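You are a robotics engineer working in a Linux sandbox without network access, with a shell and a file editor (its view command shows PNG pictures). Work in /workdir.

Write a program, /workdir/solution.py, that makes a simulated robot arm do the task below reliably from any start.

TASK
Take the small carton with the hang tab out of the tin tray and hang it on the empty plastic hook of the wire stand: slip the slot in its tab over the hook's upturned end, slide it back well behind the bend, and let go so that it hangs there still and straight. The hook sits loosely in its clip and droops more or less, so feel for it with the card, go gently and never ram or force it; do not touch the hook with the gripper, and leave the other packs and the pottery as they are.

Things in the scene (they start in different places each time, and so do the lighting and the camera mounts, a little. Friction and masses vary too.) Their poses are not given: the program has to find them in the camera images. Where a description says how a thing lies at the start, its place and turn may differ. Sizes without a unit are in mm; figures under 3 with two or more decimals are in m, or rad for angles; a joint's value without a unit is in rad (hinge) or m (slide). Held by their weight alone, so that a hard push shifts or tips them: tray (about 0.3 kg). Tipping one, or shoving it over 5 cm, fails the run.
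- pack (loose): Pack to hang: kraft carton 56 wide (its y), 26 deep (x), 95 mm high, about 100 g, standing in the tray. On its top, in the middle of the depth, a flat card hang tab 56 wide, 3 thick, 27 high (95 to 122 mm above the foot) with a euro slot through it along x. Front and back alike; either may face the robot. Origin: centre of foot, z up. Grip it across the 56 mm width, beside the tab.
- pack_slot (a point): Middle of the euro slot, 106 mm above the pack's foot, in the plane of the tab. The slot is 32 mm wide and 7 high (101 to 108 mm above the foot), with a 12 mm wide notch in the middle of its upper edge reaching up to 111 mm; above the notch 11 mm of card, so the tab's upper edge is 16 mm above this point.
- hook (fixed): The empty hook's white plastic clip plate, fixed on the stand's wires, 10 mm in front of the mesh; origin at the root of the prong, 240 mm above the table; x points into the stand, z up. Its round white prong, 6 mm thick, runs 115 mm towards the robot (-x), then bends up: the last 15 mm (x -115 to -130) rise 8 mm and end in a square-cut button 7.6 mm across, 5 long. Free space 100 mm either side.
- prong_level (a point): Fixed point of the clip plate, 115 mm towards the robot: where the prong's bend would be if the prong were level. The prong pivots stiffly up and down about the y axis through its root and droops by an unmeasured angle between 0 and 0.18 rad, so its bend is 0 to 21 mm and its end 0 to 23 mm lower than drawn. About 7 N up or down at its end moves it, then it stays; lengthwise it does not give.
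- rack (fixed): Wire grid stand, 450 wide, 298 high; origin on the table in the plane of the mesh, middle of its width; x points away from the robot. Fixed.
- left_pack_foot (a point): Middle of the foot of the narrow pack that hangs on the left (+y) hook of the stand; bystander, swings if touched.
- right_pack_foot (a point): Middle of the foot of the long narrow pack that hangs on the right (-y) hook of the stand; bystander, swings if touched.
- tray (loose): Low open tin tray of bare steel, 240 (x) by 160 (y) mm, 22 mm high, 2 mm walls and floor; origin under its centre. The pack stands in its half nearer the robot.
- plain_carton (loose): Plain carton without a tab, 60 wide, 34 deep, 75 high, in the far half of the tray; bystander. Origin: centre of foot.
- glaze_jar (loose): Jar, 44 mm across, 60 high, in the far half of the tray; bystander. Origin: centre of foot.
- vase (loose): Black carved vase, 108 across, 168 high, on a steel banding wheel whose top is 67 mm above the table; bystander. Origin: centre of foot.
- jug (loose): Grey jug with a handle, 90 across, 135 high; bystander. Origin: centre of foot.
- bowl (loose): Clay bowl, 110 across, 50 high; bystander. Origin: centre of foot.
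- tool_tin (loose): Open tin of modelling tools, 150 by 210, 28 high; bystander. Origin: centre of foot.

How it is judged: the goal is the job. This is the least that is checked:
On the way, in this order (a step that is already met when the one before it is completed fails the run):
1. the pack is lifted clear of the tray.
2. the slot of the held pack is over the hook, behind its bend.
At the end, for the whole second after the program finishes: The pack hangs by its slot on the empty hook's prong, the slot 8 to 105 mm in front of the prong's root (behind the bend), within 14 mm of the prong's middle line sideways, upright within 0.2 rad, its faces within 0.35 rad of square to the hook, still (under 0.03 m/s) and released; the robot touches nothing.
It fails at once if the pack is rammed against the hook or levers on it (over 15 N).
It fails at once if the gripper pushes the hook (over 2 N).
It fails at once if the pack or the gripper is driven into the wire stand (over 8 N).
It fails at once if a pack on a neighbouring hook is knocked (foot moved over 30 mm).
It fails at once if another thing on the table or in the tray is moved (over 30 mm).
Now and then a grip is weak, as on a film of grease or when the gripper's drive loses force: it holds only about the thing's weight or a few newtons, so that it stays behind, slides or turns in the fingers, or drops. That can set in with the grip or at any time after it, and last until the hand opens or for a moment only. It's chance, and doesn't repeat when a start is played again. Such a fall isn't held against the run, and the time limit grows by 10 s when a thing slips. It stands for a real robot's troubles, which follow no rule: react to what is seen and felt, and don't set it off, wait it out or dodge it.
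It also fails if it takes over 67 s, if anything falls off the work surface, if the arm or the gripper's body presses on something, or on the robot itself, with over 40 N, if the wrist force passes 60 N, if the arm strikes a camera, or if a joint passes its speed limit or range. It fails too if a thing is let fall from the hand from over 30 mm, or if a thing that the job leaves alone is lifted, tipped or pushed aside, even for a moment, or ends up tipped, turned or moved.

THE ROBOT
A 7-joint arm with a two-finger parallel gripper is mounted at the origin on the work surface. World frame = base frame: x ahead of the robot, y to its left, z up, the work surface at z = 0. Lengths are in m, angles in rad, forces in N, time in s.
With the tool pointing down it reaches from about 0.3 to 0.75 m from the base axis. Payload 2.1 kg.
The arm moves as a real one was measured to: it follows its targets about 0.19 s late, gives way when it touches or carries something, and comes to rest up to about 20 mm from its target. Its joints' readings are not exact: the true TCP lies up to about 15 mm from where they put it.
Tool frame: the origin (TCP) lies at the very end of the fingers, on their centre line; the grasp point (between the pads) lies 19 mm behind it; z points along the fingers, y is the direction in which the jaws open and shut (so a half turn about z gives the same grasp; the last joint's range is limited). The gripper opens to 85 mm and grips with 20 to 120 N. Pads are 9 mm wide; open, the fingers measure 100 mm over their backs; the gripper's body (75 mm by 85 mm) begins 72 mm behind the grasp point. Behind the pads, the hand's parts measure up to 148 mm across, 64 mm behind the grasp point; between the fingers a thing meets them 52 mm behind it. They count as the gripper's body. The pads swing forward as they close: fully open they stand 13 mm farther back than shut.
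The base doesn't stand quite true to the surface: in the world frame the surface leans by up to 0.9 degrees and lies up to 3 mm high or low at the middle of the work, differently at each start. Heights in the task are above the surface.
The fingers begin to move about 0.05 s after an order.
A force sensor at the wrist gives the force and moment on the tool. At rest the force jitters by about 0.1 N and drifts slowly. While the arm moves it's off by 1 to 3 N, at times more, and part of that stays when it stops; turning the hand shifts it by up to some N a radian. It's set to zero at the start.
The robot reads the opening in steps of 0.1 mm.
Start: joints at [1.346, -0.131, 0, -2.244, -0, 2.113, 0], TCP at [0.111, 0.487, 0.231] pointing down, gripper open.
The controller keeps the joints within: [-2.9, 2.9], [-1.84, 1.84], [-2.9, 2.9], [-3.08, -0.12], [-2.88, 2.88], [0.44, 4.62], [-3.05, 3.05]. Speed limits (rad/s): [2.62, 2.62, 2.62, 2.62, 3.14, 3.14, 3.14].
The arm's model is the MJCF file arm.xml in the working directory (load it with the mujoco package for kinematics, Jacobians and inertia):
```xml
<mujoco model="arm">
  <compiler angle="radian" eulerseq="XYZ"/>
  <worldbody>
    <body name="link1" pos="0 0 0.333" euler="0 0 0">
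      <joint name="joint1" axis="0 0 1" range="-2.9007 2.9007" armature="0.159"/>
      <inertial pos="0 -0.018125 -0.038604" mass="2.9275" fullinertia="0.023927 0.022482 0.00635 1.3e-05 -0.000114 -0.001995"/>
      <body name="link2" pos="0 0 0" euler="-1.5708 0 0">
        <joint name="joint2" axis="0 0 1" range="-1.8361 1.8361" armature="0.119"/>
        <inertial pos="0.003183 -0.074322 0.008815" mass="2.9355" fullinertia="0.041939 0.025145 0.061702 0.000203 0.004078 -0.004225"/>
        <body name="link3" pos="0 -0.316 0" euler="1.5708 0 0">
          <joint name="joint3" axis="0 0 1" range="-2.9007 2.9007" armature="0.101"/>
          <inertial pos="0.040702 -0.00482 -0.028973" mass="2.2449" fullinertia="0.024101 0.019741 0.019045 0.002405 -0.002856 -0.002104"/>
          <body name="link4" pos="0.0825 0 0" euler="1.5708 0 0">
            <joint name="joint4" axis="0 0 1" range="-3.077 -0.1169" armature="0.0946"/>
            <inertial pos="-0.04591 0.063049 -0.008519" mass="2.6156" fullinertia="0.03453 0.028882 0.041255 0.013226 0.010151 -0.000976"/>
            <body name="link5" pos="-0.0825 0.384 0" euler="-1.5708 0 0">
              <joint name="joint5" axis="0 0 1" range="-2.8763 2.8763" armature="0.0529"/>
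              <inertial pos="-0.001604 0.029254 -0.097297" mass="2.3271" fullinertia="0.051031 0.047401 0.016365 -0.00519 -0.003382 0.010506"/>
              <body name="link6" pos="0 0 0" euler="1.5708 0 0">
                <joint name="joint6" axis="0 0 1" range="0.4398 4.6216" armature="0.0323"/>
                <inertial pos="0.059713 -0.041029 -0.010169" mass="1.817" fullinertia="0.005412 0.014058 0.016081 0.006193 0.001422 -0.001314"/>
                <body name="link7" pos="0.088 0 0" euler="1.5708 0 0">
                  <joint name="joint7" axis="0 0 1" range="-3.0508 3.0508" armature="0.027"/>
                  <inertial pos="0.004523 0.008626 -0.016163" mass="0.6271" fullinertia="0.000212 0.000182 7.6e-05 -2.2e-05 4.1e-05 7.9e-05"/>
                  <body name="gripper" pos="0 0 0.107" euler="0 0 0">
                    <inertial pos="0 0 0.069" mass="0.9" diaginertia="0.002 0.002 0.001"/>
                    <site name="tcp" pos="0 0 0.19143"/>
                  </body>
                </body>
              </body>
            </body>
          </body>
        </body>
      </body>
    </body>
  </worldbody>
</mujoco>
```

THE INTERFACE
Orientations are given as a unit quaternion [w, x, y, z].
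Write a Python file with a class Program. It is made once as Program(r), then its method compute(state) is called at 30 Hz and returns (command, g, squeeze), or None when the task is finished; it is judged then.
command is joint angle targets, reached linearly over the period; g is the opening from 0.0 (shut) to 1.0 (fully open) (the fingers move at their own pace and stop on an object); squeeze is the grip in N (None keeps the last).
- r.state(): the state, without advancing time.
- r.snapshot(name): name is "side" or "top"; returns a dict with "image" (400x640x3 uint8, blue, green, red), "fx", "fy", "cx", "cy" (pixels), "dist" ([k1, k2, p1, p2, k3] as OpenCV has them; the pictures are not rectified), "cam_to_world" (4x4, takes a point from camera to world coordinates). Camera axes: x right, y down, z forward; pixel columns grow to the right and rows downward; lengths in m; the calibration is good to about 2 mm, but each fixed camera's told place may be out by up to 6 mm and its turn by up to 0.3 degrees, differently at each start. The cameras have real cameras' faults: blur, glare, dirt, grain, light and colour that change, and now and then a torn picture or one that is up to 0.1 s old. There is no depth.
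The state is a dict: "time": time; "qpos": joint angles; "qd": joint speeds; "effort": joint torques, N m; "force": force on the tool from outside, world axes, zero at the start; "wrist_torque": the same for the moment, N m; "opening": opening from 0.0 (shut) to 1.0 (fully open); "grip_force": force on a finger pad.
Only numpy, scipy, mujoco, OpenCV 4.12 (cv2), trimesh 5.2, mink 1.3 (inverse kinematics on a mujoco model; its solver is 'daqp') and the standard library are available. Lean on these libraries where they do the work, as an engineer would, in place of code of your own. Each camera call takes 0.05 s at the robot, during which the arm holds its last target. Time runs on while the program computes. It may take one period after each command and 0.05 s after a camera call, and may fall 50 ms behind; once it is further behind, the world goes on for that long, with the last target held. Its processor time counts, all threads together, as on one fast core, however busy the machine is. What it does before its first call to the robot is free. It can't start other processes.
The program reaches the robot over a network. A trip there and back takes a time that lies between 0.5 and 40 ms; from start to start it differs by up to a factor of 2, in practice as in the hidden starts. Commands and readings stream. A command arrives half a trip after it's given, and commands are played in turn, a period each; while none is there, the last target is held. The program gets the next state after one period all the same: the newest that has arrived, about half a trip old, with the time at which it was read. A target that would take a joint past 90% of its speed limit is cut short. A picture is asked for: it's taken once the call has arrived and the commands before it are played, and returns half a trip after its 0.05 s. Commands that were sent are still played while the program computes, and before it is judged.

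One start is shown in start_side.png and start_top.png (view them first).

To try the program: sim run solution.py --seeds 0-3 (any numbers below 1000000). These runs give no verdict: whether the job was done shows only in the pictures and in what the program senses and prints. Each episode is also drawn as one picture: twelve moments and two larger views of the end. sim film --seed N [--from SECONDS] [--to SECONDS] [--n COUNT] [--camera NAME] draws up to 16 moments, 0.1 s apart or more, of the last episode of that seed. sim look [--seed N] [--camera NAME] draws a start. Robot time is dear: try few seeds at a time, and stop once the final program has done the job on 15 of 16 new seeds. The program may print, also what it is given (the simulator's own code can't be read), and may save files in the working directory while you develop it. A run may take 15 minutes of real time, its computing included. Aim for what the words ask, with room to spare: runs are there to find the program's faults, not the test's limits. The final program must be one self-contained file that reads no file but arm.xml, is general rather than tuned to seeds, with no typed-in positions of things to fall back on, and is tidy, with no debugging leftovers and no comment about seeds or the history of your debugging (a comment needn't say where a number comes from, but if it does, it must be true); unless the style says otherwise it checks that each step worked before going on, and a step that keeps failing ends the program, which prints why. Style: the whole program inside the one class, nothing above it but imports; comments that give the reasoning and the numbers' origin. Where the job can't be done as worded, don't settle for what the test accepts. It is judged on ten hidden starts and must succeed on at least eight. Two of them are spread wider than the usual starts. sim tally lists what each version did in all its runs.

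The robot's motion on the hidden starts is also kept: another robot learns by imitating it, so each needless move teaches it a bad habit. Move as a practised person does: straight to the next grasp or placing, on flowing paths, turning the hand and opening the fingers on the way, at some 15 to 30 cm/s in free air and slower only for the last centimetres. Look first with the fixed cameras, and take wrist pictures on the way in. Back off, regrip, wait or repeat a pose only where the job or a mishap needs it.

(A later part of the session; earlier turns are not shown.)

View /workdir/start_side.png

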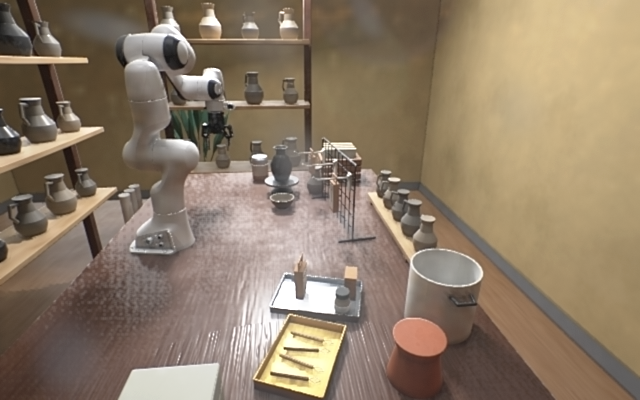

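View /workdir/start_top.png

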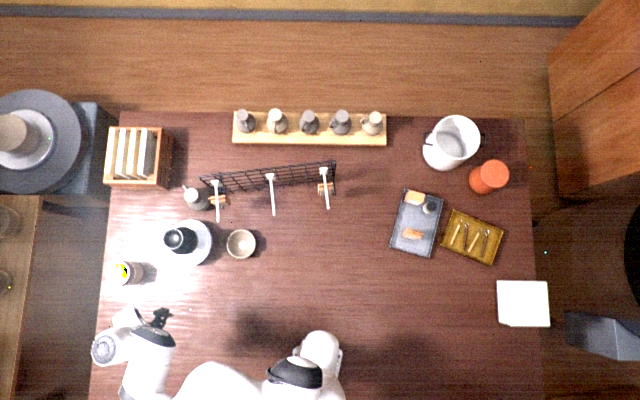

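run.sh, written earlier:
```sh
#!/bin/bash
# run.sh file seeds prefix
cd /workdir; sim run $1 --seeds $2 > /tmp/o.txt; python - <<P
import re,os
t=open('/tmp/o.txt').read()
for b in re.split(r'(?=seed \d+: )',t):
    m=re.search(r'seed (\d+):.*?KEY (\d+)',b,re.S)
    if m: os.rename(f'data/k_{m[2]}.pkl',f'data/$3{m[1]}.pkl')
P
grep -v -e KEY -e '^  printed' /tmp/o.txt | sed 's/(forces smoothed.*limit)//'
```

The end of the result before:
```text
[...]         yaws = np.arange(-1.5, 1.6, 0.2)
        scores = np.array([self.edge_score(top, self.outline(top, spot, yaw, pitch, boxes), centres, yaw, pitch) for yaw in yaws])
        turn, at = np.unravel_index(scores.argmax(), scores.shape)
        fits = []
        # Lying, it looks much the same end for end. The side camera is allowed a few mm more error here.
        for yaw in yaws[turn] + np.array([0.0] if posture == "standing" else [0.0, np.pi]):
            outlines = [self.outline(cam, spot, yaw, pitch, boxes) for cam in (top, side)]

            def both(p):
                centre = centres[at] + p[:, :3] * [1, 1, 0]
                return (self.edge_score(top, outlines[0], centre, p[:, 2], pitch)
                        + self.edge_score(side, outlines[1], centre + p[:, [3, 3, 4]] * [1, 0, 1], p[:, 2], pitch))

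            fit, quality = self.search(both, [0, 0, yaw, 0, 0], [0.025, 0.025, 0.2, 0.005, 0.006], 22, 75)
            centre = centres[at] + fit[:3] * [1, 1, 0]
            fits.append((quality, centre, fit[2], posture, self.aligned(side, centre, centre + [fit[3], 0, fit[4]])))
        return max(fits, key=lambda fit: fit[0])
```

```bash
cd /workdir; sed -n 688,728p solution.py; awk 'length>130{print FILENAME": "FNR": "length}' solution.py; cat dev/ed.py dev/run.sh dev/drop.py; sim tally
```

```bash
cd /workdir; cat dev/t6.py dev/off.py dev/devlog.py; cat dev/t9.py; ls data | tr '\n' ' ' | head -c 1500
```

```text
        """The tray is the 240 x 160 mm rectangle that is lighter and less red than the table all round.

        Being flat, it falls on the same spot of the plan from both cameras, unlike the pots."""
        views = []
        for name, light in (("top", 0.6), ("side", 0.2)):
            tones = self.scene[name]["tones"]
            view, world = self.plan_view(self.scene[name], light * tones[..., 0] - tones[..., 1], 0.015, 0.005)
            views.append(view)
        in_reach = np.float32(abs(np.linalg.norm(world, axis=2) - 0.6) < 0.25)

        def walls(steel, gap):
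            score = 0
            for axis, half, other in ((0, 24, 16), (1, 16, 24)):
                strip = cv2.blur(steel, (other, 2) if axis == 0 else (2, other))
                for end in (-1, 1):
                    step = np.roll(strip, end * (half - gap), axis) - np.roll(strip, end * (half + gap), axis)
                    step /= abs(step) + 0.4
                    score = score + np.roll(step, other // 2, 1 - axis) + np.roll(step, -other // 2, 1 - axis)
            return score / 8

        quality, centre, yaw = self.best_match([*views, in_reach], world, np.arange(-0.84, 0.85, 0.07),
                                               lambda top, side, mask: mask * (walls(top, 2) + 0.4 * walls(side, 6)))
        if quality < 0.4:
            raise RuntimeError("the tray is not to be seen")
        return np.r_[centre[:2], self.TRAY_FLOOR], yaw

    def find_pack(self):
        """The kraft patch in the tray's near half; its turn from the side, its place from above."""
        top, side = self.scene["top"], self.scene["side"]
        warmth = np.ascontiguousarray(top["tones"][..., 1])
        lid = self.grid([-0.009, 0, 0.009], np.linspace(-0.024, 0.024, 5), [0.095])
        rim = np.r_[self.grid([-0.024, 0.024], np.linspace(-0.024, 0.024, 5), [0.095]),
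                    self.grid([-0.009, 0.009], [-0.042, 0.042], [0.095])]

        def kraft(feet, yaw):
            inside, outside = (self.sample(warmth, self.project(top, self.place(p, feet, yaw))).mean(1) for p in (lid, rim))
            return inside - outside

        self.tray, self.tray_yaw = self.find_tray()
        guesses = self.grid(np.arange(-0.10, 0.011, 0.004), np.arange(-0.06, 0.061, 0.004), np.arange(-1.05, 1.06, 0.15))
        feet = self.place(guesses * [1, 1, 0], self.tray, self.tray_yaw)[0]
solution.py: 504: 131
solution.py: 680: 141
solution.py: 815: 133
solution.py: 878: 139
solution.py: 888: 144
s=open('/workdir/solution.py').read()
def rep(a,b):
    global s
    assert s.count(a)==1,(s.count(a),a)
    s=s.replace(a,b)
def between(a,b,new):
    global s
    i=s.index(a);j=s.index(b,i);s=s[:i]+new+s[j:]
def save(): open('/workdir/solution.py','w').write(s)
#!/bin/bash
# run.sh file seeds prefix
cd /workdir; sim run $1 --seeds $2 > /tmp/o.txt; python - <<P
import re,os
t=open('/tmp/o.txt').read()
for b in re.split(r'(?=seed \d+: )',t):
    m=re.search(r'seed (\d+):.*?KEY (\d+)',b,re.S)
    if m: os.rename(f'data/k_{m[2]}.pkl',f'data/$3{m[1]}.pkl')
P
grep -v -e KEY -e '^  printed' /tmp/o.txt | sed 's/(forces smoothed.*limit)//'


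class Program(Program):
    t0 = None
    def carry(s):
        if s.t0 is None:
            s.t0 = s.state['time'] + [0.55, 0.8, 1.0, 1.2, 1.5, 1.8, 2.2, 2.6][int(s.foot[0] * 1e6) % 8]; print('drop after', s.t0 - s.state['time'])
        return super().carry()
    def compute(s, st):
        o = super().compute(st)
        if o and s.t0 and 0 < st['time'] - s.t0 < .4: return o[0], .8, o[2]
        return o
version 1, dev/grab.py: 2 runs, on seeds 0-1; peak wrist force 0 N, highest fall 0 mm, largest shift of a thing to be left alone 0 mm
version 2, dev/grab.py: 48 runs, on seeds 0-47; peak wrist force 0 N, highest fall 0 mm, largest shift of a thing to be left alone 0 mm
version 3, dev/e1.py: 1 runs, on seeds 0; peak wrist force 1 N, highest fall 0 mm, largest shift of a thing to be left alone 0 mm
version 4, dev/cur.py: 4 runs, on seeds 0-3; peak wrist force 7 N, highest fall 1 mm, largest shift of a thing to be left alone 6 mm
version 5, dev/cur.py: 4 runs, on seeds 0-3; peak wrist force 6 N, highest fall 0 mm, largest shift of a thing to be left alone 0 mm
version 6, dev/cur.py: 8 runs, on seeds 4-11; peak wrist force 6 N, highest fall 0 mm, largest shift of a thing to be left alone 0 mm
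version 7, dev/cur.py: 8 runs, on seeds 12-19; peak wrist force 6 N, highest fall 101 mm, largest shift of a thing to be left alone 4 mm
version 8, dev/cur.py: 8 runs, on seeds 12-19; peak wrist force 21 N, highest fall 101 mm, largest shift of a thing to be left alone 459 mm
version 9, dev/cur.py: 14 runs, on seeds 10-11,20-31; peak wrist force 10 N, highest fall 1 mm, largest shift of a thing to be left alone 0 mm
version 10, dev/cur.py: 4 runs, on seeds 31-34; peak wrist force 5 N, highest fall 0 mm, largest shift of a thing to be left alone 0 mm
The program as it stands hasn't run.
```

```text
from off import *
from multiprocessing import Pool
def f(n):
    V=Off(n);txt=n+' '
    try:
        V.find_pack();a,y=V.foot,V.pack_yaw;q=V.q_[:];V.q_=[];im=np.vstack([over(V,V.scene['top'],a,y,0,(20,11),4),over(V,V.tray_side,a,y,0,(20,30),4)])
        V.find_pack_in_glare(*V.find_tray());txt+=f'{a[:2]} {y:.2f} {q} glare {np.round((V.foot-a)[:2]*1e3)} {V.pack_yaw-y:.2f} {V.q_[-1]}';V.q_=[]
    except RuntimeError as e: txt+=str(e);im=np.zeros((328,160,3),np.uint8)
    V.find_hook();txt+=f' | {V.tip} {V.hook_yaw:.2f} {V.droop:.3f} {V.q_}'
    root=V.tip-V.place(V.prong([.13]),[0,0,0.],V.hook_yaw,-V.droop)[0,0];pts=V.place(V.prong([0,.06,.115,.13]),root,V.hook_yaw,-V.droop)[0]
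    c=V.hook_side;uv=V.project(c,pts);u,v=uv[1].astype(int);x=c['image'][v-12:v+12,u-25:u+25];x=(x-x.min())/(x.max()-x.min())*255
    x=cv2.resize(x.astype(np.uint8),None,fx=5,fy=5,interpolation=cv2.INTER_CUBIC)
    for w in uv: cv2.circle(x,tuple(((w-[u-25,v-12]+.5)*5).astype(int)),1,(0,0,255),-1)
    c=V.scene['top'];uv=V.project(c,pts);u,v=uv[1].astype(int);z=c['image'][v-28:v+28,u-62:u+63];z=cv2.resize((255*(z/255)**2).astype(np.uint8),None,fx=2,fy=2,interpolation=2)
    for w in uv: cv2.circle(z,tuple(((w-[u-62,v-28]+.5)*2).astype(int)),1,(0,0,255),-1)
    cv2.putText(z,n,(2,105),0,.5,(0,255,0));return txt,im,np.vstack([z,x])
names=sys.argv[1:] or [f's{i}' for i in range(48) if i!=11]+['c11']
R=Pool(4).map(f,names)
for r in R:print(r[0])
cv2.imwrite('/tmp/a.png',grid([r[1] for r in R],12));cv2.imwrite('/tmp/b.png',grid([r[2] for r in R],8))
from lib import *
import os,sys
exec(open('/workdir/solution.py').read())
np.set_printoptions(precision=3,suppress=True,linewidth=170)
cv2.setNumThreads(1)
class Off(Program):
    def __init__(s,name):
        s.q_=[]
        if name[0]=='s':
            d=load(name[1:]);s.scene={}
            for n in('top','side'):
                st=np.array([f['image'] for f in d[n]]);s.scene[n]=dict(d[n][0],image=(st.sum(0,dtype=np.float32)-st.min(0)-st.max(0))/2)
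        else:
            s.L,s.P,s.N=pickle.load(open(f'/workdir/data/{name}.pkl','rb'));s.scene=s.prep(s.P[0]['cams'])
        s.prep(s.scene)
    def prep(s,cams):
        for c in cams.values(): c['image']=c['image'].astype(np.float32);c['tones']=s.tones(c['image'])
        return cams
    def use(s,k): s.k=k;s.offset=s.P[k]['offset']
    def look(s,n,names): 
        for k in range(s.k,len(s.P)):
            if names[0] in s.P[k]['cams']: return s.prep(s.P[k]['cams'])
    def hand(s): return s.P[s.k]['hand']
    def search(s,*a):
        o=super().search(*a);s.q_.append(round(float(o[1]),2));return o
def over(V,cam,foot,yaw,pitch,sz=(22,36),k=6,dots=True):
    pts=V.project(cam,V.place(V.outline(cam,foot,yaw,pitch).reshape(-1,3),foot,yaw,pitch)[0]);u,v=((pts.max(0)+pts.min(0))/2).astype(int)
    x=cv2.getRectSubPix(cam['image'],(2*sz[0],2*sz[1]),(u-.5,v-.5)).astype(float);x=(x-x.min())/(x.max()-x.min())*255
    x=cv2.resize(x.astype(np.uint8),None,fx=k,fy=k,interpolation=cv2.INTER_CUBIC)
    for w in pts if dots else []: cv2.circle(x,tuple(((w-[u-sz[0],v-sz[1]]+.5)*k).astype(int)),1,(0,255,0),-1)
    return x


class Program(Program):
    def __init__(s, r):
        s.log = []; s.pics = []; s.tag = ''; s.notes = {}; s.q_ = []
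        super().__init__(r)
    def say(s, *a):
        print('%.1f' % s.state['time'], *[np.round(x, 2) if isinstance(x, (np.ndarray, float, np.floating)) else x for x in a])
    def look(s, *n):
        c = super().look(*n)
        keep = lambda v: {k: (x.astype(np.float16) if k == 'image' else x) for k, x in v.items() if k != 'tones'}
        s.pics.append(dict(cams={k: keep(v) for k, v in c.items()}, hand=s.hand(), st=s.state, tag=s.tag, offset=getattr(s, 'offset', None)))
        return c
    def search(s, *a):
        o = super().search(*a); s.q_.append(round(float(o[1]), 2)); return o
    def find_hook(s):
        super().find_hook(); s.say('tip', s.tip * 1e3, s.hook_yaw, s.droop, 'pack', s.foot[:2] * 1e3, s.pack_yaw, s.q_)
    def find_fingers(s, b):
        o = super().find_fingers(b); s.say('fingers', o * 1e3); return o
    def find_held(s, turned):
        o = super().find_held(turned); s.say('held', o[0] * 1e3, o[1], s.q_[-1]); return o
    def sees_hanging(s, slot):
        o = super().sees_hanging(slot); s.notes['hung'] = slot; return o
    def close(s, *a):
        first = None
        for _ in super().close(*a):
            if first is None and s.state['grip_force'] > 0: first = s.state['opening'] * 85
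            yield
        s.say('closed', s.state['opening'] * 85, s.state['grip_force'], 'first', first)
    def find_slot(s, y):
        s.tag = 'press'; a = s.slot(); o = yield from super().find_slot(y); s.say('touch', a * 1e3, 'moved', (s.slot() - a) * 1e3, o); return o
    def slide(s, d):
        s.tag = 'slide'; pk = np.zeros(3); g = super().slide(d)
        try:
            while True: next(g); pk = np.maximum(pk, abs(s.feel()[0])); yield
        except StopIteration as e:
            s.say('slid', (s.slot() - s.catch) * 1e3, pk, e.value, 'grip', s.state['grip_force']); return e.value
    def compute(s, st):
        import pickle, traceback
        try: out = super().compute(st)
        except Exception: traceback.print_exc(); out = None
        if out is None:
            k = '%06d' % int(abs(s.pics[0]['cams']['side']['cam_to_world'][0, 3]) * 1e6); print('KEY', k)
            s.notes.update({k: v for k, v in vars(s).items() if k in ('tip', 'hook_yaw', 'droop', 'foot', 'pack_yaw')})
            pickle.dump((s.log, s.pics, s.notes), open('data/k_%s.pkl' % k, 'wb')); return None
        s.log.append(dict(s.state, cmd=out[0], goal=s.goal.copy(), hand=s.hand(), tag=s.tag, ref=s.planned[-1]))
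        return out
from off import *
o=[]
for n in sys.argv[1:]:
    V=Off(n);V.find_pack();V.find_hook()
    for k,p in enumerate(V.P):
        if k and 'side' in p['cams'] and p['hand'][2]>.18 and p['hand'][2]<.26 and len(p['cams'])==1 and p['hand'][1]>-.05:
            V.use(k);sh,l=V.find_held(False);c=V.look_again(V.hook_side);f=p['hand'][:3]+V.offset-[0,0,V.GRIP_HEIGHT]+(0 if sh is None else sh)
            print(n,k,sh if sh is None else sh*1e3,round(l,2),V.q_[-1]);a=over(V,c,f,V.hook_yaw,0,(16,30),5);cv2.putText(a,n,(2,12),0,.5,(0,0,255))
            o.append(np.vstack([a,over(V,c,f,V.hook_yaw,0,(16,30),5,False),over(V,dict(c,image=np.dstack([c['moved']]*3)),f,V.hook_yaw,0,(16,30),5,False)]));break
cv2.imwrite('/tmp/a.png',grid(o,12))
a0.pkl a1.pkl a2.pkl a3.pkl b0.pkl b1.pkl b2.pkl b3.pkl c10.pkl c11.pkl c20.pkl c21.pkl c22.pkl c23.pkl c24.pkl c25.pkl c26.pkl c27.pkl c28.pkl c29.pkl c30.pkl c31.pkl c4.pkl c5.pkl c6.pkl c7.pkl c8.pkl c9.pkl d12.pkl d13.pkl d14.pkl d15.pkl d16.pkl d17.pkl d18.pkl d19.pkl e1.pkl rough.pkl s0.pkl s1.pkl s10.pkl s11.pkl s12.pkl s13.pkl s14.pkl s15.pkl s16.pkl s17.pkl s18.pkl s19.pkl s2.pkl s20.pkl s21.pkl s22.pkl s23.pkl s24.pkl s25.pkl s26.pkl s27.pkl s28.pkl s29.pkl s3.pkl s30.pkl s31.pkl s32.pkl s33.pkl s34.pkl s35.pkl s36.pkl s37.pkl s38.pkl s39.pkl s4.pkl s40.pkl s41.pkl s42.pkl s43.pkl s44.pkl s45.pkl s46.pkl s47.pkl s5.pkl s6.pkl s7.pkl s8.pkl s9.pkl w31.pkl w32.pkl w33.pkl w34.pkl
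```

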